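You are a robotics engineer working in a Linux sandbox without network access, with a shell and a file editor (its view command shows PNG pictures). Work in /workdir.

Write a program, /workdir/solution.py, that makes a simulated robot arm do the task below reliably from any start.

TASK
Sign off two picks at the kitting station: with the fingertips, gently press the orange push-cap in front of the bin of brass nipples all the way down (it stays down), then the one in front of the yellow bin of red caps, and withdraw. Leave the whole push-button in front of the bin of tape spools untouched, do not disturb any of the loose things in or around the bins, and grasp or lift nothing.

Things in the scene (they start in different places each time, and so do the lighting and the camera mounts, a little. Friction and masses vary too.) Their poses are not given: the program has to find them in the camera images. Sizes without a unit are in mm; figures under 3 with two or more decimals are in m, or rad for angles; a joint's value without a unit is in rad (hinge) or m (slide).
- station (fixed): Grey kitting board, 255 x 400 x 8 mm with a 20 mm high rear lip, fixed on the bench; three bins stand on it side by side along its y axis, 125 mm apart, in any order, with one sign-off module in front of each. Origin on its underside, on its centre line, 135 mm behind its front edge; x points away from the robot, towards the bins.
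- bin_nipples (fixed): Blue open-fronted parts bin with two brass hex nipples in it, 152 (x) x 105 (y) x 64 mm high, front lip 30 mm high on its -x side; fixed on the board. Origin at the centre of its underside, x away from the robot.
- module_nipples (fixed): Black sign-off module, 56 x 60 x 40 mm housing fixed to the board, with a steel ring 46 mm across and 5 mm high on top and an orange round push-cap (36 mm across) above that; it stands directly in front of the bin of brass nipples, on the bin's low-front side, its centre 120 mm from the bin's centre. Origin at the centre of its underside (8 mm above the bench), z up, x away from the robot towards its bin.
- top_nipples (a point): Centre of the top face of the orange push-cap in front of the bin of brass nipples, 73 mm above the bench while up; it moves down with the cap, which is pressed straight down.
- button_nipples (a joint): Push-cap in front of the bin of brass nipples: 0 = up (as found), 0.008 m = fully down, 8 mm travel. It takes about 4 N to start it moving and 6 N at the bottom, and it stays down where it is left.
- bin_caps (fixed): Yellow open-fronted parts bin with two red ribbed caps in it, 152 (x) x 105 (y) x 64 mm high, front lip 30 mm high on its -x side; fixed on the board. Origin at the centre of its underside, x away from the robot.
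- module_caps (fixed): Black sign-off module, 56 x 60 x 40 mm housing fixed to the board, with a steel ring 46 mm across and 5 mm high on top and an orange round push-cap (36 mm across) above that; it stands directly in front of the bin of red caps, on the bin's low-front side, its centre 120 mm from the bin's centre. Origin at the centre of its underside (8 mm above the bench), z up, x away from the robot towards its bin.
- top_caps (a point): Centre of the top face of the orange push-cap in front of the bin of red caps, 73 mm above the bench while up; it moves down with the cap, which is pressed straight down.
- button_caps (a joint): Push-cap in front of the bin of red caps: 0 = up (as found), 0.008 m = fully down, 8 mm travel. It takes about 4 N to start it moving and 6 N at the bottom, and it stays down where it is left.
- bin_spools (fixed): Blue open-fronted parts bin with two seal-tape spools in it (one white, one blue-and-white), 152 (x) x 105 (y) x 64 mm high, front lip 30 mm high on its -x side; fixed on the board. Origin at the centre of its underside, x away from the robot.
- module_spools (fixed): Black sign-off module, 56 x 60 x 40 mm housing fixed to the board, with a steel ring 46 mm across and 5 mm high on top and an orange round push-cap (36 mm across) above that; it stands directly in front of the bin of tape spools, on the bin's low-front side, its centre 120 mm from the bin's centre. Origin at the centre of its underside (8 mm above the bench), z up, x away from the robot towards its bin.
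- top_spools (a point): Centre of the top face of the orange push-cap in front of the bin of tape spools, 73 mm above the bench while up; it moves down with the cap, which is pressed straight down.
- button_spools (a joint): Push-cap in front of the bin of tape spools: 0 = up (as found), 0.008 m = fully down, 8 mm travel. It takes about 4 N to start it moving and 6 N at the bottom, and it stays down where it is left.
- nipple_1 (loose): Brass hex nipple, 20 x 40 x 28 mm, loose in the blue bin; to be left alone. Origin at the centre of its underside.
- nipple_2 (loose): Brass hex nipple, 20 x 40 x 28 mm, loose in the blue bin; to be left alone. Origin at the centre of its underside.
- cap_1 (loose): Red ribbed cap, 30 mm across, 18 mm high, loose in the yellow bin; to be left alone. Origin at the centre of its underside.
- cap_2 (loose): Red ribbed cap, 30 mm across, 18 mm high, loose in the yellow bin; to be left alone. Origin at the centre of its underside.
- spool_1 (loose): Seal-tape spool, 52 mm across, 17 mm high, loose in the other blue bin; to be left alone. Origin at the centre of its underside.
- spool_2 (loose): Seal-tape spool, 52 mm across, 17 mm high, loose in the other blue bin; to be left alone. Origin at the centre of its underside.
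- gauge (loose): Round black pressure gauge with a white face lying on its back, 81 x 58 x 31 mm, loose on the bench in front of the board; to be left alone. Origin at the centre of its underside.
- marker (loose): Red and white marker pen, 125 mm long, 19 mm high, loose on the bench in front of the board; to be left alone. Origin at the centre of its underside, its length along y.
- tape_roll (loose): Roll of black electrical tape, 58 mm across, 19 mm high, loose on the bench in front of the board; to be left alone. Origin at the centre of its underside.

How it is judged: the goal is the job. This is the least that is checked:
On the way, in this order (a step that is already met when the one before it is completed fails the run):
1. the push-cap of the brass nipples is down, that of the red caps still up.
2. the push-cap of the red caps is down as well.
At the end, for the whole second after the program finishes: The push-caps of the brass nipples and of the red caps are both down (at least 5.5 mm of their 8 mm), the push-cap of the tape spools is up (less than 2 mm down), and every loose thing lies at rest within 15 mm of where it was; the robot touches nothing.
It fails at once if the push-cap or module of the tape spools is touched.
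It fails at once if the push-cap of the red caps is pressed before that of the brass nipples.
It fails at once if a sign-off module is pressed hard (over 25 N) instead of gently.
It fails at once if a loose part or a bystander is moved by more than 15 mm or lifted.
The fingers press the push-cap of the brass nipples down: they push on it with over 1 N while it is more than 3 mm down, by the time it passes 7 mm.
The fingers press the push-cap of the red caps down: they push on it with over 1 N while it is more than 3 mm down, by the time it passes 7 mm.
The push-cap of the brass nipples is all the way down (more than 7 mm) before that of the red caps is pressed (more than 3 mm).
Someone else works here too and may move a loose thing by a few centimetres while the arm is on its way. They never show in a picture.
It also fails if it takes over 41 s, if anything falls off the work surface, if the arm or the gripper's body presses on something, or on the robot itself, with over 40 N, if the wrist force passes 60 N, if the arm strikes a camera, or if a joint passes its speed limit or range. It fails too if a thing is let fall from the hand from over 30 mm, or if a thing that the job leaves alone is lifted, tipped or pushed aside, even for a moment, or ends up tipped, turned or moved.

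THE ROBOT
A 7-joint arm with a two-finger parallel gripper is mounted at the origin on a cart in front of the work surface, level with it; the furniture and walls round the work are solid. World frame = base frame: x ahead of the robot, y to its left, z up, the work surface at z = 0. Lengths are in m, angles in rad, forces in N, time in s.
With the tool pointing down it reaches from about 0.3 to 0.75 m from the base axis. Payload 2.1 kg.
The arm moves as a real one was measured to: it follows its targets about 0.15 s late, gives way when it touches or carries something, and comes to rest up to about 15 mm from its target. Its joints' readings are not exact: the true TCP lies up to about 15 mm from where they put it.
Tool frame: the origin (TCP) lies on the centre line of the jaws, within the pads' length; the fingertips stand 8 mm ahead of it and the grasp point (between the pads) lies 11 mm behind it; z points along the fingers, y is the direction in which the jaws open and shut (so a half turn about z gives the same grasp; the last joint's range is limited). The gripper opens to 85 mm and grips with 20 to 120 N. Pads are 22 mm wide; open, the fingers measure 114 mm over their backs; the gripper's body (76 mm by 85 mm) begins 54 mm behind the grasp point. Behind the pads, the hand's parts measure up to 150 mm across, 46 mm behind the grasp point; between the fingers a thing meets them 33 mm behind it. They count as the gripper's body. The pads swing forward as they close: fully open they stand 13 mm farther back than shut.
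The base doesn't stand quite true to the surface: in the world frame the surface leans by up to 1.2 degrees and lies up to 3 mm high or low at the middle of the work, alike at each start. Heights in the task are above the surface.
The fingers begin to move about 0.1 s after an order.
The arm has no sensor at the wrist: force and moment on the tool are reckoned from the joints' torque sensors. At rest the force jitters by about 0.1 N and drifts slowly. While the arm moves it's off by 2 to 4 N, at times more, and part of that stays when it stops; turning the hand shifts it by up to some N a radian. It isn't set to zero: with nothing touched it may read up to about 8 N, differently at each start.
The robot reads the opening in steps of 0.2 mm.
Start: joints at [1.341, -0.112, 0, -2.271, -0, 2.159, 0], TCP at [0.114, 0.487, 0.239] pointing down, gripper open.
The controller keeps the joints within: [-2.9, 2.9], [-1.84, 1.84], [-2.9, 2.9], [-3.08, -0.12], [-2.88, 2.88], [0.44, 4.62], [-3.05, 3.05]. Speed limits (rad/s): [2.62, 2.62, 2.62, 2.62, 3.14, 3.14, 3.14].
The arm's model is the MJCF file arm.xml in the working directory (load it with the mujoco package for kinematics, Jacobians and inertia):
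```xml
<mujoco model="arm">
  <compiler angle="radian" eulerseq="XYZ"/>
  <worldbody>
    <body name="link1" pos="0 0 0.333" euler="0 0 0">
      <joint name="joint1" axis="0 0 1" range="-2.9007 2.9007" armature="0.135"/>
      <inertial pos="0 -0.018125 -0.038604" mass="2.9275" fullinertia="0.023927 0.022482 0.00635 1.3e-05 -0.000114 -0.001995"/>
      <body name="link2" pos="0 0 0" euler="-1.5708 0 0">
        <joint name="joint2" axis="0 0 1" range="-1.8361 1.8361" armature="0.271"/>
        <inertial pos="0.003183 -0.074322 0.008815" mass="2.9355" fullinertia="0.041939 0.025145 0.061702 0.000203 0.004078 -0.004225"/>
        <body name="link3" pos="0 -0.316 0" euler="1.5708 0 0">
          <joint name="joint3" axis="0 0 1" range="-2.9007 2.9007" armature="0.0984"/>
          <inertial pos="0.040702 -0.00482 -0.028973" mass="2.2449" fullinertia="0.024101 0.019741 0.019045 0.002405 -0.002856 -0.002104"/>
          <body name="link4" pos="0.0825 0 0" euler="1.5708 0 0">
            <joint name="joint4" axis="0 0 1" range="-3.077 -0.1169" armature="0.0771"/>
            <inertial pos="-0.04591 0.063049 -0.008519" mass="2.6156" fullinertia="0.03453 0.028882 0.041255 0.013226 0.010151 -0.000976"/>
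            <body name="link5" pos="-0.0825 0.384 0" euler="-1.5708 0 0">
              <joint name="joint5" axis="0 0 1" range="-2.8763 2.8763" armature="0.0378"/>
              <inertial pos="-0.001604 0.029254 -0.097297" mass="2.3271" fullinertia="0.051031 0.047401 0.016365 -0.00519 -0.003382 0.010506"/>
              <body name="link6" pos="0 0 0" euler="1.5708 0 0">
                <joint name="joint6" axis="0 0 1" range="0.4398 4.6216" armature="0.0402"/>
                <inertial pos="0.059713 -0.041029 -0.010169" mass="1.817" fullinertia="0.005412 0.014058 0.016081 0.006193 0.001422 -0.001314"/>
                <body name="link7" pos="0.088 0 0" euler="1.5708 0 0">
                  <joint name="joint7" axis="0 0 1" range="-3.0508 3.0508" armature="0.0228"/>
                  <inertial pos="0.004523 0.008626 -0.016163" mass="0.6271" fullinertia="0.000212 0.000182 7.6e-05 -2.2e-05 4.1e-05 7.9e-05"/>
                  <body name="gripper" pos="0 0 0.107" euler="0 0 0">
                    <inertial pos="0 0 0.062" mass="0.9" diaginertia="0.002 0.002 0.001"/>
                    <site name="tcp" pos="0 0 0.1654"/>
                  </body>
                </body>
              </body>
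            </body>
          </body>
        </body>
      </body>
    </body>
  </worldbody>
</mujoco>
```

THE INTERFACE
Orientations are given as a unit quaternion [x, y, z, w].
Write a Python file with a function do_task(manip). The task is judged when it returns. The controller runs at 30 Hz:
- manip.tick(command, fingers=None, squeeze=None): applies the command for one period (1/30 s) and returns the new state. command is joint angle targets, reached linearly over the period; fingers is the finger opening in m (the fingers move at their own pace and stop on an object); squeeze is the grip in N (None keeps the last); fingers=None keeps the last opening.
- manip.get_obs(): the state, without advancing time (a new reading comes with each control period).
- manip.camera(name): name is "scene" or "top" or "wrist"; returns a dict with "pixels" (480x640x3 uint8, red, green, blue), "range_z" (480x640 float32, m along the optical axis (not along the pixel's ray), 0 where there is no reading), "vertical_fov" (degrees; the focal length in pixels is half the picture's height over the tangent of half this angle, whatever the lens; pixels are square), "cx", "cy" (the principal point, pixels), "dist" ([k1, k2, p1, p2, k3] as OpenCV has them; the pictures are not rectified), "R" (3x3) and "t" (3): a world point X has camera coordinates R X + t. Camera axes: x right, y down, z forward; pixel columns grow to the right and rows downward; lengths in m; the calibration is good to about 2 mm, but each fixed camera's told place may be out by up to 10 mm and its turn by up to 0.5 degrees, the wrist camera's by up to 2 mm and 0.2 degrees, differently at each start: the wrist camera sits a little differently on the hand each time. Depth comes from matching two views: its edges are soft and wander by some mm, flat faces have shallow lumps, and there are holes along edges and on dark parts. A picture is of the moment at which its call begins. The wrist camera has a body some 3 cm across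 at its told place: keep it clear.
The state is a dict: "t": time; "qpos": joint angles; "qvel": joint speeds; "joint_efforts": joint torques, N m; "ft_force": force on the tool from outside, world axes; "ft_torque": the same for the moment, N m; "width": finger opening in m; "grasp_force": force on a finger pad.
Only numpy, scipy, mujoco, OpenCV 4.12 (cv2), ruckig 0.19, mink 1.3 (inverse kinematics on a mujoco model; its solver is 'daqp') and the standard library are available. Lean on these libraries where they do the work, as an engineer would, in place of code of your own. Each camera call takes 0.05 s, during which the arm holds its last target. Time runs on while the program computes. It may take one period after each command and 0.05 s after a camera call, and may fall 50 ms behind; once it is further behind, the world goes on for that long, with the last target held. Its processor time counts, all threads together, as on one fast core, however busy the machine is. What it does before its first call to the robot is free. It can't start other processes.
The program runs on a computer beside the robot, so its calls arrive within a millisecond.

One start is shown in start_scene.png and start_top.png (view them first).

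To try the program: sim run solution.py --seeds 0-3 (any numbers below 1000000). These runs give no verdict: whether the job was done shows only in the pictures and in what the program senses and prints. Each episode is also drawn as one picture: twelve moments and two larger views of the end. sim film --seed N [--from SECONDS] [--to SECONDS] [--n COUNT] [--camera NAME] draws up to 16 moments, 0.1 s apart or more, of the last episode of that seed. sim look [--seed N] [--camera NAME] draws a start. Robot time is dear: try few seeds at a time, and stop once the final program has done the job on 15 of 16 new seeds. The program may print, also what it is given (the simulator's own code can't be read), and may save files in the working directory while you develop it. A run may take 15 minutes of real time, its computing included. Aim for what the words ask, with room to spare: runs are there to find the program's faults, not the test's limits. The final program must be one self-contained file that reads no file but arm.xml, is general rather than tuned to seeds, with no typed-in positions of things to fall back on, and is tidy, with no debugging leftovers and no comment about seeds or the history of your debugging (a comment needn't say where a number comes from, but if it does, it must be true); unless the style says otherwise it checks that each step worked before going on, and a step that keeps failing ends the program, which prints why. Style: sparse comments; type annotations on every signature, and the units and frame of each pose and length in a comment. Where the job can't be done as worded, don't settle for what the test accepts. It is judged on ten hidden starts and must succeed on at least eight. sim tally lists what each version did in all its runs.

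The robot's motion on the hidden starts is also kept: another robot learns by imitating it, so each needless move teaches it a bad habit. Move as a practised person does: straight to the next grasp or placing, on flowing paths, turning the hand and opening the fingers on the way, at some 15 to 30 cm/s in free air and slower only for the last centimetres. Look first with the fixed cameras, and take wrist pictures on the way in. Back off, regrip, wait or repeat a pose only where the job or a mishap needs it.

View /workdir/start_scene.png

View /workdir/start_top.png

```bash
cd /workdir; ls -la; sim --help; sim run --help; sim look --help; nproc
```

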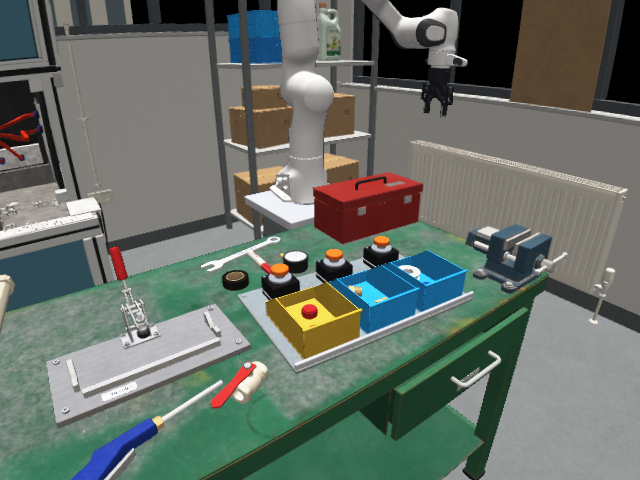

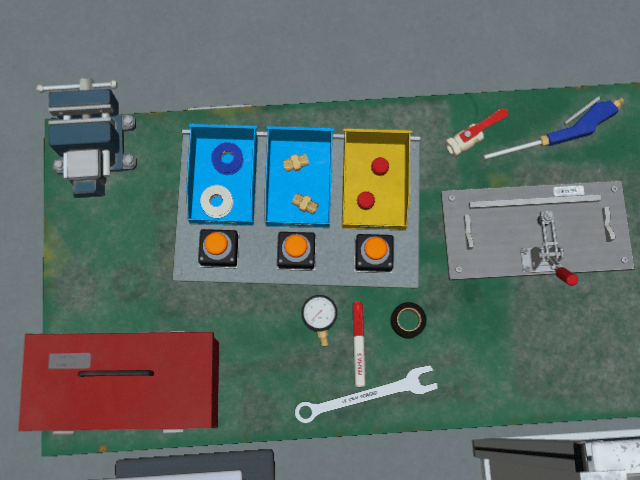

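```text
total 856
drwxr-xr-x  3 agent agent   4096 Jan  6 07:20 .
drwxr-xr-x 23 root  root    4096 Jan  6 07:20 ..
-rw-r--r--  1 agent agent   2521 Jan  1  1970 arm.xml
drwxr-xr-x  2 agent agent   4096 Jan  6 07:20 pics
-rw-r--r--  1 agent agent 421261 Jan  1  1970 start_scene.png
-rw-r--r--  1 agent agent 435648 Jan  1  1970 start_top.png
usage: sim [-h] {run,look,film,tally} ...

positional arguments:
  {run,look,film,tally}

options:
  -h, --help            show this help message and exit
usage: sim run [-h] [--seeds SEEDS] [--film] program

positional arguments:
  program

options:
  -h, --help     show this help message and exit
  --seeds SEEDS
  --film
usage: sim look [-h] [--seed SEED] [--camera CAMERA]

options:
  -h, --help       show this help message and exit
  --seed SEED
  --camera CAMERA
4
```

```bash
cd /workdir; mkdir -p data; cat > probe.py <<'E'
import pickle, time, numpy as np
def do_task(manip):
    d={n:manip.camera(n) for n in ("top","scene","wrist")}
    d['obs']=manip.get_obs()
    print(d['obs'])
    for n in ("top","scene","wrist"):
        c=d[n]; print(n,c['vertical_fov'],c['cx'],c['cy'],c['dist'],-np.array(c['R']).T@c['t'],np.round(c['R'],3))
    pickle.dump(d,open(f"data/p{time.time():.3f}.pkl","wb"))
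E
sim run probe.py --seeds 0-5; ls data pics
```

```text
seed 0: ran (1.45 s)
  peaks (forces smoothed over 0.04 s; joint_speed as a share of its limit): {'wrist_N': 0.06, 'joint_speed': 0.0}
  printed:
    {'t': 0.15, 'qpos': array([ 1.34099737e+00, -1.08091139e-01,  2.84136353e-05, -2.27018096e+00,
            1.53560604e-06,  2.15930049e+00, -2.36939347e-06]), 'qvel': array([ 1.58494414e-04,  3.91180045e-04, -3.36251127e-04,  3.96205611e-04,
            7.02815355e-04,  2.18304765e-04, -9.70609954e-05]), 'joint_efforts': array([  0.85405401, -29.22961829,   0.66374296,  23.92617348,
             1.0246075 ,   2.02110784,  -0.28953815]), 'ft_force': array([ 2.52612859,  2.74950163, -4.55808881]), 'ft_torque': array([ 0.38147992, -0.63757485, -0.16845746]), 'grasp_force': 0.0, 'width': 0.085374}
    top 31.85059789024892 314.70870139362654 237.3933581924301 [0.01768398 0.         0.         0.         0.        ] [ 0.23270622 -0.25649768  1.36422003] [[-0.007 -1.     0.008]
     [-0.981  0.006 -0.195]
     [ 0.194 -0.009 -0.981]]
    scene 60.351612122185585 316.6481652892397 240.6799977675261 [-0.09287454  0.          0.          0.          0.        ] [ 1.10647627 -0.73363479  0.43676207] [[ 0.57   0.821 -0.032]
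     [ 0.322 -0.26  -0.91 ]
     [-0.756  0.509 -0.413]]
    wrist 51.34177919957056 327.0267553640679 244.54308749049343 [0.00652731 0.         0.         0.         0.        ] [0.09986033 0.4239272  0.37278871] [[-0.974  0.227  0.   ]
     [ 0.219  0.941  0.257]
     [ 0.058  0.25  -0.966]]
seed 1: ran (1.45 s)
  peaks (forces smoothed over 0.04 s; joint_speed as a share of its limit): {'wrist_N': 0.06, 'joint_speed': 0.0}
  printed:
    {'t': 0.15, 'qpos': array([ 1.34100261e+00, -1.08093263e-01,  2.39011191e-05, -2.27015715e+00,
           -9.85690613e-07,  2.15930004e+00, -8.25457050e-06]), 'qvel': array([-4.47714657e-04,  2.31374951e-04, -3.96568235e-04, -3.59691277e-04,
           -2.10026361e-04, -1.38989735e-04,  2.43121829e-07]), 'joint_efforts': array([  0.17367468, -27.80245228,   0.17892464,  25.05720557,
             0.5810272 ,   3.27288929,  -0.21402992]), 'ft_force': array([-0.18406599, -4.12770331, -1.25734026]), 'ft_torque': array([-0.20417075,  0.05238566, -0.15641815]), 'grasp_force': 0.0, 'width': 0.085374}
    top 31.85059789024892 314.70870139362654 237.3933581924301 [0.01768398 0.         0.         0.         0.        ] [ 0.22746264 -0.26573172  1.35667473] [[-0.019 -1.     0.008]
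     [-0.985  0.017 -0.171]
     [ 0.171 -0.011 -0.985]]
    scene 60.351612122185585 316.6481652892397 240.6799977675261 [-0.09287454  0.          0.          0.          0.        ] [ 1.12436525 -0.7140908   0.435292  ] [[ 0.58   0.815 -0.008]
     [ 0.353 -0.26  -0.899]
     [-0.735  0.518 -0.438]]
    wrist 51.34177919957056 327.0267553640679 244.54308749049343 [0.00652731 0.         0.         0.         0.        ] [0.09986005 0.42392729 0.37278896] [[-0.974  0.227  0.   ]
     [ 0.219  0.941  0.257]
     [ 0.058  0.25  -0.966]]
seed 2: ran (1.45 s)
  peaks (forces smoothed over 0.04 s; joint_speed as a share of its limit): {'wrist_N': 0.06, 'joint_speed': 0.0}
  printed:
    {'t': 0.15, 'qpos': array([ 1.34101242e+00, -1.08088180e-01,  3.60270586e-05, -2.27018107e+00,
           -1.43199805e-05,  2.15928128e+00, -4.00531958e-06]), 'qvel': array([ 2.77629023e-04, -1.15740878e-04,  3.78951577e-04, -7.62799211e-06,
           -1.08567787e-04,  5.46455962e-04,  4.85616178e-04]), 'joint_efforts': array([ -0.27294533, -29.45263397,  -0.37219938,  25.28712238,
             0.43717335,   2.86947583,  -0.08987125]), 'ft_force': array([-0.28537734, -0.47531453, -4.40672622]), 'ft_torque': array([ 0.12459258,  0.30675894, -0.04905322]), 'grasp_force': 0.0, 'width': 0.085374}
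    top 31.85059789024892 314.70870139362654 237.3933581924301 [0.01768398 0.         0.         0.         0.        ] [ 0.21756069 -0.27493457  1.39017435] [[-0.03  -1.    -0.002]
     [-0.981  0.029 -0.191]
     [ 0.191 -0.003 -0.981]]
    scene 60.351612122185585 316.6481652892397 240.6799977675261 [-0.09287454  0.          0.          0.          0.        ] [ 1.10057393 -0.73067923  0.44142438] [[ 0.562  0.827  0.002]
     [ 0.364 -0.245 -0.899]
     [-0.743  0.506 -0.439]]
    wrist 51.34177919957056 327.0267553640679 244.54308749049343 [0.00652731 0.         0.         0.         0.        ] [0.09985837 0.423928   0.37278995] [[-0.974  0.227  0.   ]
     [ 0.219  0.941  0.257]
     [ 0.058  0.25  -0.966]]
seed 3: ran (1.45 s)
  peaks (forces smoothed over 0.04 s; joint_speed as a share of its limit): {'wrist_N': 0.06, 'joint_speed': 0.0}
  printed:
    {'t': 0.15, 'qpos': array([ 1.34099428e+00, -1.08084034e-01,  3.31114379e-05, -2.27017161e+00,
            1.15868389e-05,  2.15929972e+00, -1.03900435e-05]), 'qvel': array([ 0.00015748,  0.00038384,  0.00012337,  0.00016504,  0.00018608,
            0.00042026, -0.00050219]), 'joint_efforts': array([  0.53582348, -26.13895766,   0.41632117,  21.82489464,
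             0.82078787,   1.94517621,  -0.14224507]), 'ft_force': array([1.57726517, 0.93274753, 1.96185256]), 'ft_torque': array([ 0.13034993, -0.14417965, -0.0348465 ]), 'grasp_force': 0.0, 'width': 0.085374}
    top 31.85059789024892 314.70870139362654 237.3933581924301 [0.01768398 0.         0.         0.         0.        ] [ 0.23228822 -0.27515378  1.38410771] [[-0.012 -1.     0.004]
     [-0.984  0.011 -0.178]
     [ 0.178 -0.006 -0.984]]
    scene 60.351612122185585 316.6481652892397 240.6799977675261 [-0.09287454  0.          0.          0.          0.        ] [ 1.11147107 -0.71806843  0.44578551] [[ 0.567  0.824  0.008]
     [ 0.356 -0.236 -0.904]
     [-0.743  0.516 -0.428]]
    wrist 51.34177919957056 327.0267553640679 244.54308749049343 [0.00652731 0.         0.         0.         0.        ] [0.0998597  0.42392755 0.37278877] [[-0.974  0.227  0.   ]
     [ 0.219  0.941  0.257]
     [ 0.058  0.25  -0.966]]
seed 4: ran (1.45 s)
  peaks (forces smoothed over 0.04 s; joint_speed as a share of its limit): {'wrist_N': 0.06, 'joint_speed': 0.0}
  printed:
    {'t': 0.15, 'qpos': array([ 1.34100669e+00, -1.08087698e-01,  1.96381660e-05, -2.27017252e+00,
            2.55133225e-06,  2.15929063e+00,  7.84336112e-06]), 'qvel': array([-4.83342028e-04,  3.32232586e-04, -1.93442573e-04, -1.00529209e-05,
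            6.17729302e-05, -5.02068388e-04,  6.66742707e-05]), 'joint_efforts': array([ -2.37237263, -27.93243481,  -2.45280866,  24.64884256,
            -0.37080178,   3.16170569,  -0.36634623]), 'ft_force': array([-5.2701825 , -1.38186763, -1.15806197]), 'ft_torque': array([-0.14844839,  0.8266048 , -0.33583999]), 'grasp_force': 0.0, 'width': 0.085374}
    top 31.85059789024892 314.70870139362654 237.3933581924301 [0.01768398 0.         0.         0.         0.        ] [ 0.23011726 -0.2671513   1.3514372 ] [[-0.075 -0.997  0.   ]
     [-0.977  0.074 -0.198]
     [ 0.197 -0.015 -0.98 ]]
    scene 60.351612122185585 316.6481652892397 240.6799977675261 [-0.09287454  0.          0.          0.          0.        ] [ 1.11714683 -0.70771621  0.4602995 ] [[ 0.554  0.833 -0.01 ]
     [ 0.377 -0.261 -0.889]
     [-0.743  0.488 -0.458]]
    wrist 51.34177919957056 327.0267553640679 244.54308749049343 [0.00652731 0.         0.         0.         0.        ] [0.09986051 0.42392704 0.3727889 ] [[-0.974  0.227  0.   ]
     [ 0.219  0.941  0.257]
     [ 0.058  0.25  -0.966]]
seed 5: ran (1.45 s)
  peaks (forces smoothed over 0.04 s; joint_speed as a share of its limit): {'wrist_N': 0.06, 'joint_speed': 0.0}
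  printed:
    {'t': 0.15, 'qpos': array([ 1.34100293e+00, -1.08094159e-01,  3.15911569e-05, -2.27016823e+00,
           -5.44806362e-06,  2.15929764e+00,  4.29903843e-07]), 'qvel': array([ 2.99111393e-04,  7.61103939e-04, -5.03408119e-04, -4.42417059e-05,
            1.05277442e-04, -2.78683649e-04, -3.87424172e-04]), 'joint_efforts': array([ -0.527539  , -28.31655405,  -0.77512014,  25.1752342 ,
             1.20847144,   3.70018727,   0.58722454]), 'ft_force': array([-0.29414502, -3.09151999, -0.90200818]), 'ft_torque': array([-0.83937043, -0.10173424,  0.5654139 ]), 'grasp_force': 0.0, 'width': 0.085374}
    top 31.85059789024892 314.70870139362654 237.3933581924301 [0.01768398 0.         0.         0.         0.        ] [ 0.20507479 -0.26808082  1.38426006] [[-0.04  -0.999  0.004]
     [-0.978  0.038 -0.204]
     [ 0.204 -0.012 -0.979]]
    scene 60.351612122185585 316.6481652892397 240.6799977675261 [-0.09287454  0.          0.          0.          0.        ] [ 1.11340251 -0.70306948  0.43730383] [[ 0.579  0.815 -0.029]
     [ 0.324 -0.262 -0.909]
     [-0.748  0.517 -0.416]]
    wrist 51.34177919957056 327.0267553640679 244.54308749049343 [0.00652731 0.         0.         0.         0.        ] [0.0998585  0.42392799 0.37278973] [[-0.974  0.227  0.   ]
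     [ 0.219  0.941  0.257]
     [ 0.058  0.25  -0.966]]
6 run
data:
p1799220072.067.pkl
p1799220072.151.pkl
p1799220072.200.pkl
p1799220072.211.pkl
p1799220076.351.pkl
p1799220076.427.pkl

pics:
```

```bash
cd /workdir; cat > v.py <<'E'
import pickle,glob,cv2,numpy as np
fs=sorted(glob.glob('data/p*.pkl'))
D=[pickle.load(open(f,'rb')) for f in fs]
t=[d['top']['pixels'][...,::-1] for d in D]
cv2.imwrite('pics/tops.png',np.vstack([np.hstack(t[:3]),np.hstack(t[3:])]))
def hm(c):
    f=240/np.tan(np.radians(c['vertical_fov'])/2);K=np.array([[f,0,c['cx']],[0,f,c['cy']],[0,0,1]])
    uv=np.stack(np.meshgrid(np.arange(640.),np.arange(480.)),-1).reshape(-1,1,2)
    n=cv2.undistortPoints(uv,K,np.array(c['dist'])).reshape(480,640,2)
    P=(np.dstack([n,np.ones((480,640))])*c['range_z'][...,None]-c['t'])@np.array(c['R'])
    return P
ims=[]
for n in('top','scene','wrist'):
    P=hm(D[0][n]);im=cv2.applyColorMap(np.clip((P[...,2]+.02)/.25*255,0,255).astype('uint8'),cv2.COLORMAP_TURBO);im[D[0][n]['range_z']==0]=0;ims.append(np.vstack([im,D[0][n]['pixels'][...,::-1]]))
cv2.imwrite('pics/h.png',np.hstack(ims))
for d in D:
    P=hm(d['top']);ok=(d['top']['range_z']>0)&(P[...,2]>.1)&(P[...,0]>.15)
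    r=d['top']['pixels'].astype(int);red=ok&(r[...,0]>2*r[...,1])&(P[...,0]<.45)&(P[...,1]>-.2)
    print(np.percentile(P[red],[1,99],axis=0).round(3).tolist(),P[ok][:,2].max())
E
python3 v.py
```

View /workdir/pics/tops.png

View /workdir/pics/h.png

```text
[[0.223, -0.137, 0.105], [0.36, 0.129, 0.126]] 0.17679455857509552
[[0.231, -0.127, 0.107], [0.368, 0.139, 0.131]] 0.17622837575257838
[[0.229, -0.13, 0.106], [0.368, 0.137, 0.127]] 0.1724073154129385
[[0.217, -0.117, 0.103], [0.353, 0.148, 0.119]] 0.16237829613523988
[[0.225, -0.129, 0.104], [0.361, 0.135, 0.12]] 0.16683611436245305
[[0.219, -0.123, 0.101], [0.354, 0.142, 0.115]] 0.1556232597768922
```

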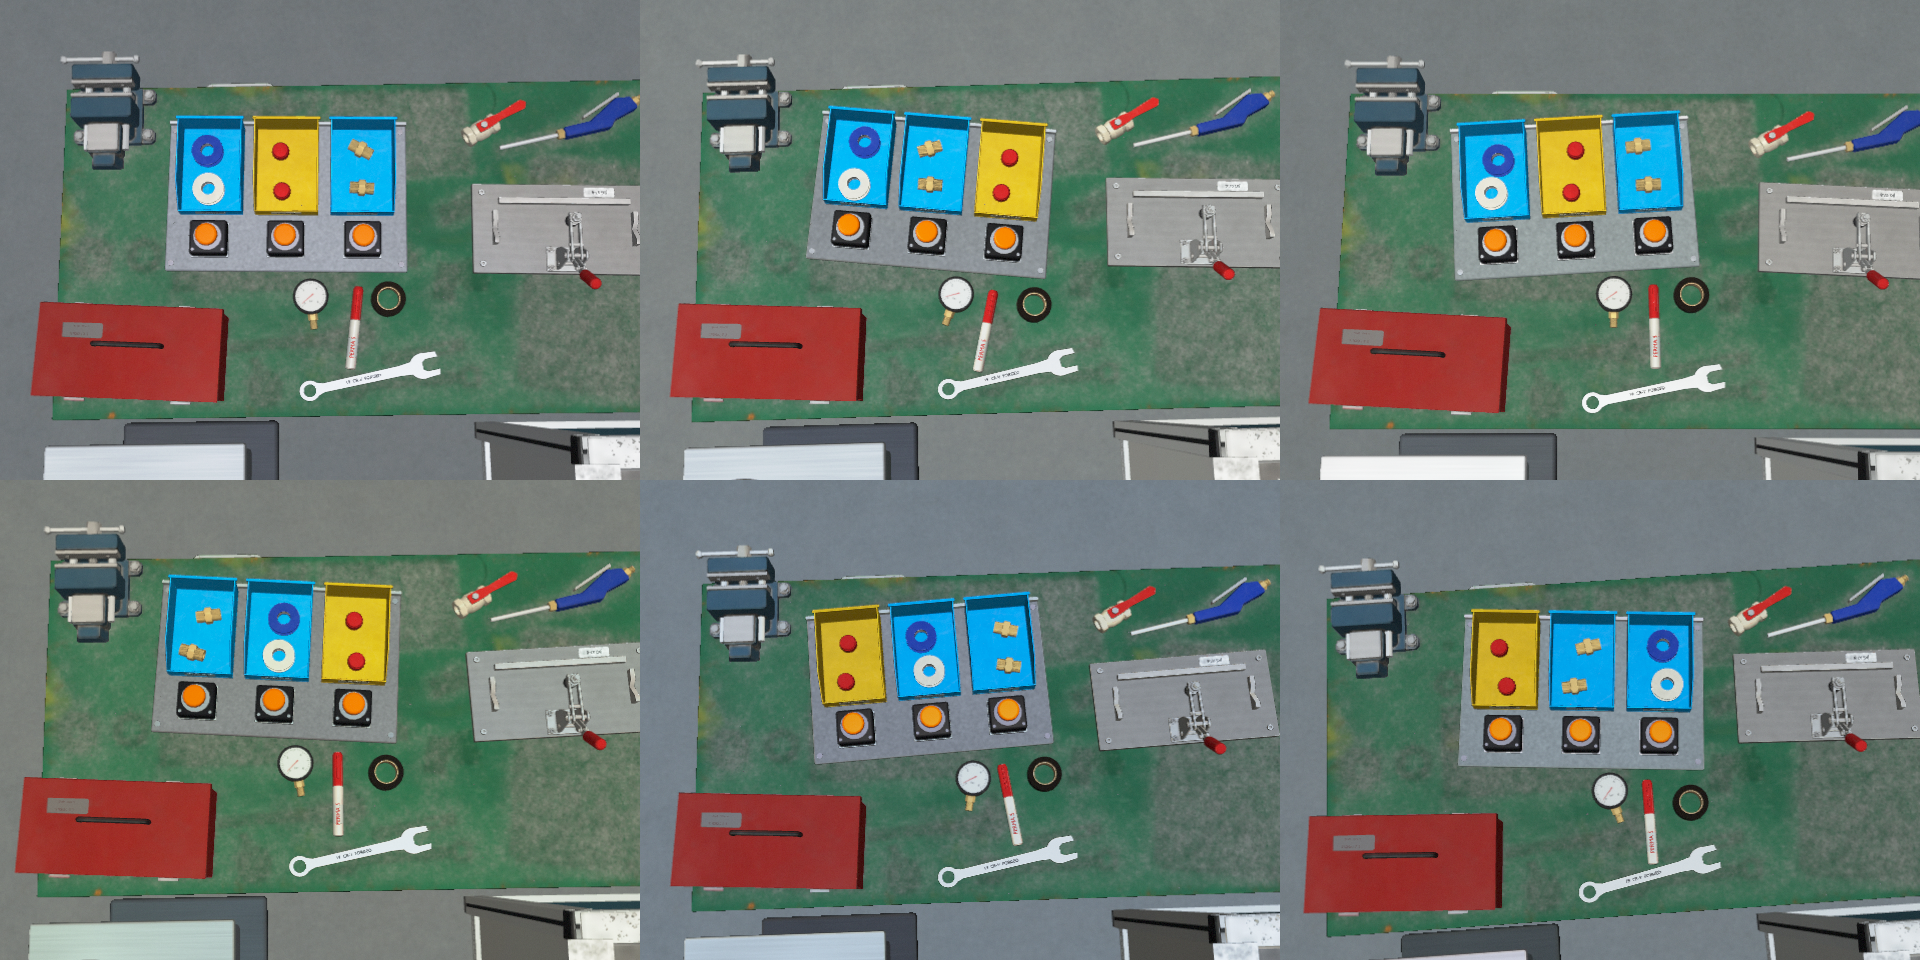

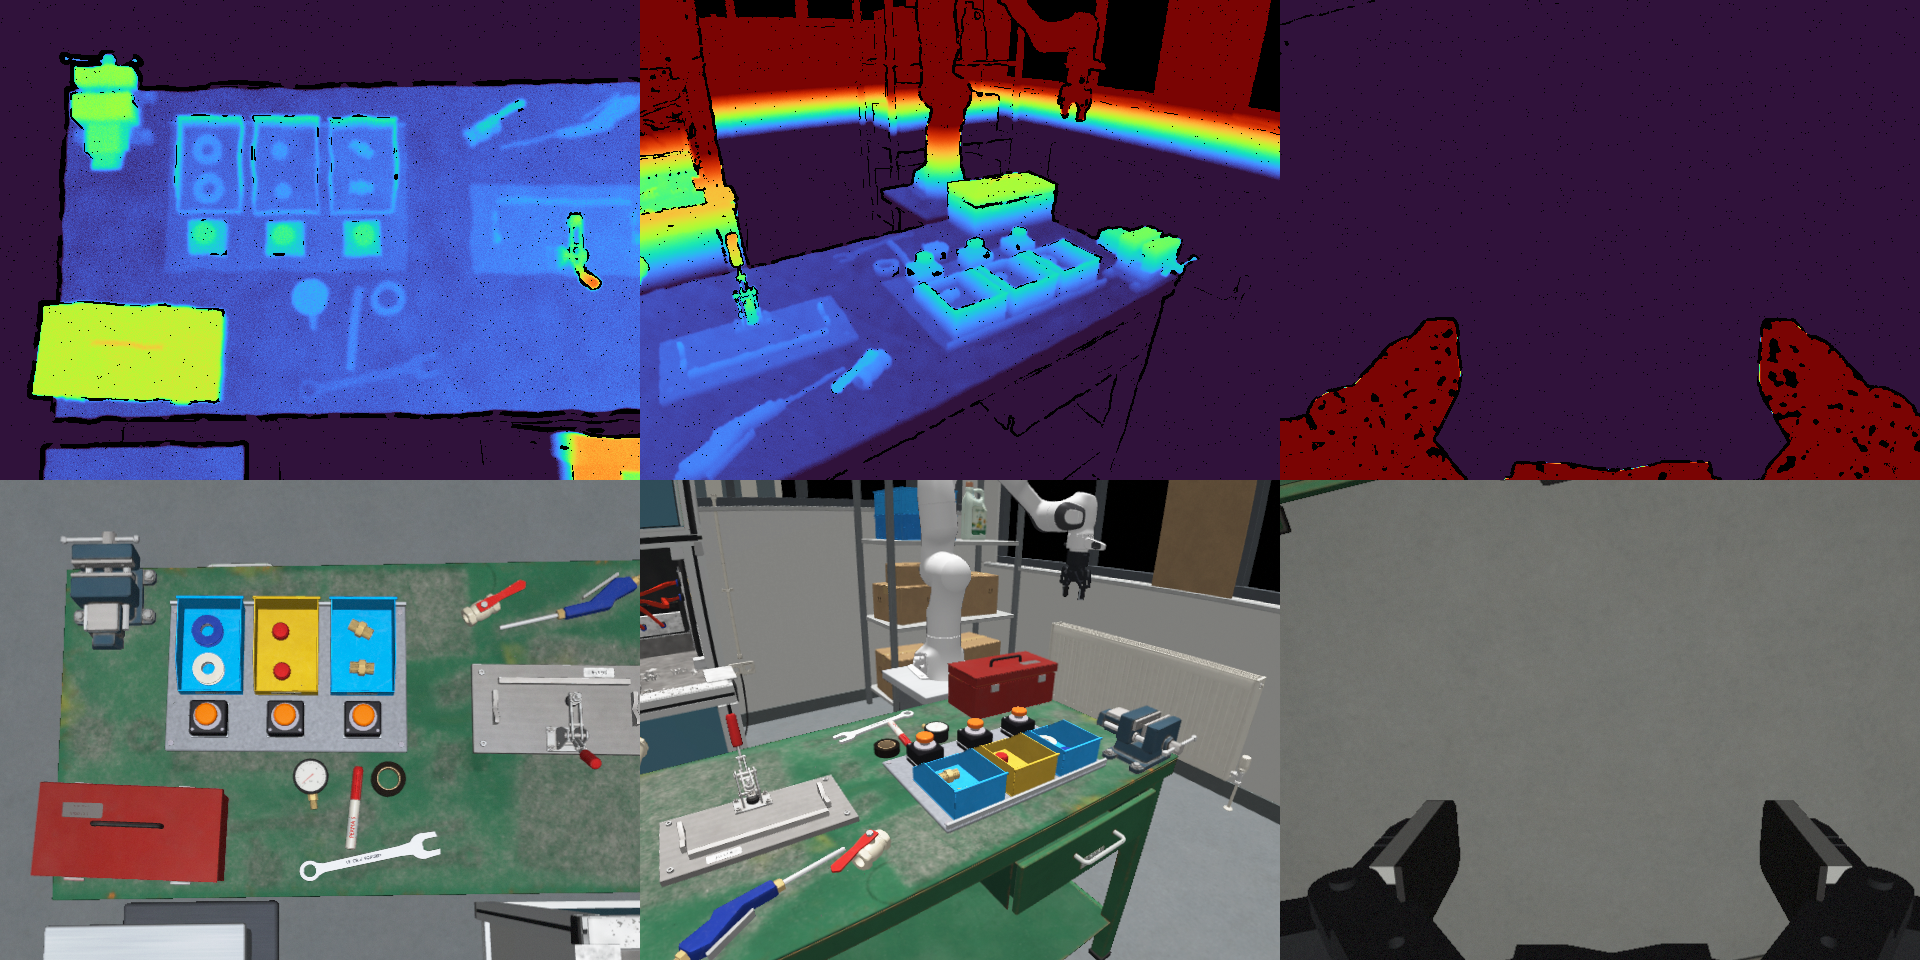

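```bash
cd /workdir; cat > solution.py <<'E'
"""Sign off two picks: press the nipples' push-cap, then the red caps', and withdraw.

Positions are in m in the world (= base) frame, as the joint readings give it, unless a
comment says otherwise. Angles are in rad, forces in N, times in s.
"""
from collections import deque
from dataclasses import dataclass
from itertools import combinations
from typing import Any, Iterator

import cv2
import mink
import mujoco
import numpy as np
from ruckig import InputParameter, Ruckig, Trajectory
from scipy.interpolate import BSpline

DT = 1 / 30
UP = np.array([0.0, 0.0, 1.0])

# Station and hand, m.
CAP_RADIUS = 0.018
CAP_HEIGHT = 0.073  # top face above the bench, cap up
CAP_TRAVEL = 0.008
BIN_PITCH = 0.125
BIN_SETBACK = 0.120  # module centre to bin centre, along the station's x
BIN_CONTENTS_HEIGHT = 0.020  # above the bench
BIN_HALF_INSIDE = (0.066, 0.044)  # along the station's x and y
TIP_AHEAD = 0.008  # shut fingertips ahead of the TCP, along the tool's z

# Fingertip heights above a push-cap's top face, m.
HOP_HEIGHT = 0.075
CREEP_HEIGHT = 0.014
PARK_HEIGHT = 0.110

CRUISE_SPEED = 0.28  # m/s
CREEP_SPEED = 0.025  # m/s
PRESS_FORCE = 11.0  # N

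# OpenCV HSV bounds.
ORANGE = ((8, 140, 110), (21, 255, 255))
YELLOW = ((20, 150, 70), (34, 255, 255))
BLUE = ((92, 120, 70), (110, 255, 255))
BRASS = ((12, 60, 70), (32, 200, 255))


class TaskError(Exception):
    """A step failed and the job cannot go on."""


class View:
    """One camera picture with its calibration."""

    def __init__(self, shot: dict[str, Any]) -> None:
        self.hsv = cv2.cvtColor(shot["pixels"], cv2.COLOR_RGB2HSV)
        self.depth = shot["range_z"]  # m along the optical axis
        self.focal = self.depth.shape[0] / 2 / np.tan(np.radians(shot["vertical_fov"]) / 2)
        self.K = np.array([[self.focal, 0, shot["cx"]], [0, self.focal, shot["cy"]], [0, 0, 1]])
        self.dist = np.asarray(shot["dist"], float)
        self.R, self.t = np.asarray(shot["R"], float), np.asarray(shot["t"], float)
        self.origin = -self.R.T @ self.t  # m, world

    def rays(self, pixels: np.ndarray) -> np.ndarray:
        """World directions through (column, row) pixels, scaled to unit optical depth."""
        flat = cv2.undistortPoints(pixels.reshape(-1, 1, 2).astype(float), self.K, self.dist)
        return np.column_stack([flat[:, 0], np.ones(len(flat))]) @ self.R

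    def project(self, points: np.ndarray) -> np.ndarray:
        """(column, row) pixels of world points (m)."""
        return cv2.projectPoints(points, cv2.Rodrigues(self.R)[0], self.t, self.K, self.dist)[0][:, 0]

    def points(self, mask: np.ndarray) -> np.ndarray:
        """World points (m) of the masked pixels that have a depth reading."""
        rows, cols = np.nonzero((mask > 0) & (self.depth > 0))
        if not len(rows):
            return np.empty((0, 3))
        return self.origin + self.rays(np.column_stack([cols, rows])) * self.depth[rows, cols, None]

    def mask(self, colour: tuple) -> np.ndarray:
        return cv2.inRange(self.hsv, *colour)
E
cat > t.py <<'E'
import pickle,glob,cv2,numpy as np
from solution import *
for f in sorted(glob.glob('data/p*.pkl')):
    v=View(pickle.load(open(f,'rb'))['top'])
    for nm,col in (('or',ORANGE),('br',BRASS)):
      n,l,s,c=cv2.connectedComponentsWithStats(v.mask(col))
      for i in range(1,n):
        if s[i,4]>100: print(nm,s[i],np.median(v.points(l==i),0).round(4),np.percentile(v.hsv[l==i],[5,50,95],axis=0).T.tolist())
    print()
E
python3 t.py
```

```text
or [195 223  22  22 385] [ 0.4771 -0.1101  0.0717] [[11.0, 15.0, 15.0], [190.2, 232.0, 255.0], [183.0, 246.0, 248.0]]
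or [274 224  22  21 374] [ 0.4744 -0.235   0.0743] [[12.0, 15.0, 15.0], [197.3, 227.0, 255.0], [199.3, 247.0, 249.0]]
or [353 224  22  22 375] [ 0.4721 -0.3602  0.0746] [[12.0, 15.0, 15.0], [205.8, 228.0, 255.0], [191.7, 247.0, 249.0]]
br [252 115  69  72 150] [ 0.6713 -0.2905  0.0432] [[21.0, 24.0, 27.0], [69.0, 157.0, 193.09999999999997], [137.45, 161.5, 206.49999999999983]]
br [253 120  65  95 247] [ 0.5208 -0.2108  0.0302] [[22.0, 23.0, 26.0], [68.0, 157.0, 192.7], [90.9, 140.0, 230.0]]
br [349 139  25  20 274] [ 0.6251 -0.3622  0.0335] [[20.0, 20.0, 21.0], [94.65, 109.0, 112.0], [138.95, 182.0, 219.69999999999993]]
br [350 180  24  15 272] [ 0.5585 -0.3623  0.0341] [[20.0, 20.0, 21.0], [95.0, 109.0, 112.0], [127.1, 175.0, 217.0]]
br [377 286  24  24 132] [ 0.3828 -0.4075  0.0217] [[16.0, 17.0, 24.899999999999977], [62.55, 87.0, 93.44999999999999], [72.65, 140.0, 200.45]]
br [308 313  10  17 126] [ 0.3427 -0.2794  0.0214] [[20.0, 21.0, 24.0], [83.25, 105.0, 111.0], [107.25, 167.0, 236.75]]

or [197 214  23  22 384] [ 0.4996 -0.1105  0.0794] [[13.0, 17.0, 18.0], [193.0, 255.0, 255.0], [150.3, 248.0, 249.0]]
or [276 221  22  21 374] [ 0.4849 -0.2341  0.079 ] [[12.0, 17.0, 18.0], [195.60000000000002, 255.0, 255.0], [199.3, 248.0, 249.0]]
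or [354 227  22  22 376] [ 0.4701 -0.358   0.0808] [[13.0, 17.0, 17.25], [198.25, 255.0, 255.0], [194.25, 248.0, 249.0]]
br [334 118  63 104 303] [ 0.52   -0.3388  0.0304] [[23.0, 24.0, 28.0], [73.1, 146.0, 197.0], [83.1, 151.0, 227.0]]
br [277 140  25  17 268] [ 0.6344 -0.2413  0.0379] [[20.0, 21.0, 23.0], [96.7, 114.0, 117.0], [120.0, 200.0, 230.0]]
br [278 177  24  15 268] [ 0.5724 -0.2411  0.0372] [[20.0, 21.0, 22.0], [104.0, 114.0, 117.0], [122.35, 183.0, 230.0]]
br [382 292  25  24 120] [ 0.3802 -0.4145  0.0216] [[16.0, 18.5, 25.049999999999997], [65.85, 86.0, 95.05], [72.95, 123.0, 199.0]]
br [302 309  13  17 131] [ 0.3538 -0.2633  0.0249] [[20.0, 21.0, 27.5], [81.0, 109.0, 115.0], [94.0, 182.0, 230.0]]

or [364 220  22  22 386] [ 0.4985 -0.3616  0.0769] [[13.0, 16.0, 17.0], [204.25, 253.0, 255.0], [200.5, 246.0, 247.0]]
or [284 224  22  23 389] [ 0.4919 -0.2375  0.0759] [[12.0, 16.0, 17.0], [175.60000000000002, 243.0, 255.0], [198.4, 247.0, 248.0]]
or [204 229  23  22 394] [ 0.4856 -0.1127  0.0746] [[12.0, 16.0, 17.0], [183.9, 237.0, 255.0], [197.95000000000002, 248.0, 249.0]]
br [254 114  72 104 351] [ 0.5409 -0.2173  0.0277] [[23.0, 24.0, 28.0], [69.0, 151.0, 197.0], [98.0, 153.0, 227.0]]
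br [346 138  24  16 283] [ 0.6504 -0.3405  0.0318] [[20.0, 21.0, 22.0], [91.1, 111.0, 113.0], [137.3, 191.0, 222.0]]
br [356 177  24  15 278] [ 0.5842 -0.3561  0.0346] [[20.0, 21.0, 22.0], [102.85, 111.0, 114.0], [130.85, 181.0, 220.0]]
br [400 282  24  24 146] [ 0.4128 -0.4286  0.0195] [[17.0, 18.0, 25.75], [70.0, 90.0, 95.0], [78.5, 128.0, 197.75]]
br [329 311  10  17 131] [ 0.3675 -0.297   0.0219] [[20.0, 21.0, 24.0], [83.5, 107.0, 113.0], [92.0, 178.0, 240.0]]

or [183 205  22  22 397] [ 0.4893 -0.0912  0.0654] [[13.0, 16.0, 16.0], [202.8, 255.0, 255.0], [170.4, 242.0, 243.0]]
or [263 209  22  22 394] [ 0.4811 -0.2162  0.0648] [[12.0, 16.0, 16.0], [193.55, 255.0, 255.0], [172.60000000000002, 243.0, 244.0]]
or [343 212  22  23 390] [ 0.4731 -0.3407  0.0649] [[12.0, 16.0, 16.0], [194.0, 255.0, 255.0], [190.45, 244.0, 245.0]]
br [196 128  25  16 291] [ 0.6314 -0.109   0.0215] [[20.0, 21.0, 22.0], [95.0, 122.0, 125.0], [119.5, 193.0, 224.5]]
br [179 164  27  17 308] [ 0.5703 -0.0824  0.0222] [[20.0, 20.0, 22.0], [100.7, 122.0, 125.0], [116.0, 180.0, 224.0]]
br [321 186  64  20 159] [ 0.5181 -0.3408  0.0124] [[22.0, 23.0, 26.0], [62.8, 123.0, 192.29999999999998], [78.8, 118.0, 155.69999999999996]]
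br [374 280  25  24 136] [ 0.3777 -0.3992  0.0065] [[18.0, 20.0, 26.25], [69.5, 93.5, 101.25], [72.0, 129.0, 190.0]]
br [294 300  11  17 130] [ 0.3486 -0.2543  0.011 ] [[20.0, 21.0, 25.549999999999997], [88.9, 117.0, 124.0], [100.7, 179.0, 224.0]]

or [358 219  21  22 365] [ 0.4894 -0.3702  0.0666] [[12.0, 19.0, 19.0], [212.2, 225.0, 255.0], [202.6, 234.0, 235.0]]
or [280 226  22  21 368] [ 0.4829 -0.2451  0.0671] [[12.0, 19.0, 19.0], [213.0, 225.0, 255.0], [209.35, 234.0, 235.0]]
or [202 232  22  22 378] [ 0.4771 -0.1205  0.0652] [[11.0, 18.0, 19.0], [201.0, 228.0, 255.0], [193.85, 234.0, 235.0]]
br [181 139  53  56 946] [ 0.6338 -0.0842  0.0052] [[24.0, 25.0, 25.0], [193.0, 198.0, 200.0], [200.25, 207.0, 212.0]]
br [354 141  24  16 262] [ 0.6373 -0.3758  0.0261] [[20.0, 22.0, 23.0], [95.0, 108.0, 120.0], [139.05, 202.0, 214.95]]
br [357 178  24  15 266] [ 0.5733 -0.3779  0.0249] [[20.0, 22.0, 23.0], [95.0, 109.0, 121.0], [134.0, 191.5, 212.0]]
br [182 218  65   9 156] [ 0.5216 -0.1185  0.0157] [[22.0, 24.0, 28.0], [70.75, 140.0, 199.0], [77.5, 107.5, 208.0]]
br [325 315  11  16 127] [ 0.3493 -0.3024  0.0145] [[20.0, 22.0, 24.69999999999999], [86.6, 107.0, 118.69999999999999], [100.2, 187.0, 207.7]]

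or [209 238  23  22 395] [ 0.4832 -0.1384  0.061 ] [[13.0, 17.0, 18.0], [203.4, 234.0, 255.0], [178.7, 234.0, 235.0]]
or [289 239  23  22 387] [ 0.4713 -0.2628  0.0621] [[12.0, 18.0, 18.0], [207.1, 231.0, 255.0], [192.0, 234.0, 235.0]]
or [369 240  23  23 396] [ 0.4599 -0.3869  0.0635] [[11.75, 18.0, 18.0], [191.0, 233.0, 255.0], [182.25, 234.0, 235.0]]
br [296 159  25  16 282] [ 0.6173 -0.2849  0.0224] [[20.0, 21.0, 22.0], [94.05, 110.0, 117.0], [130.3, 200.0, 214.0]]
br [282 198  25  16 283] [ 0.5531 -0.2578  0.0198] [[20.0, 21.0, 22.0], [90.1, 109.0, 117.0], [132.2, 191.0, 212.0]]
br [191 209  67  21 136] [ 0.5284 -0.1409  0.0032] [[23.0, 24.0, 27.0], [68.0, 142.5, 189.0], [77.75, 106.5, 186.0]]
br [331 326  13  17 132] [ 0.3423 -0.3124  0.0074] [[20.0, 21.0, 26.0], [79.55, 108.5, 116.0], [112.65, 176.0, 209.0]]
```

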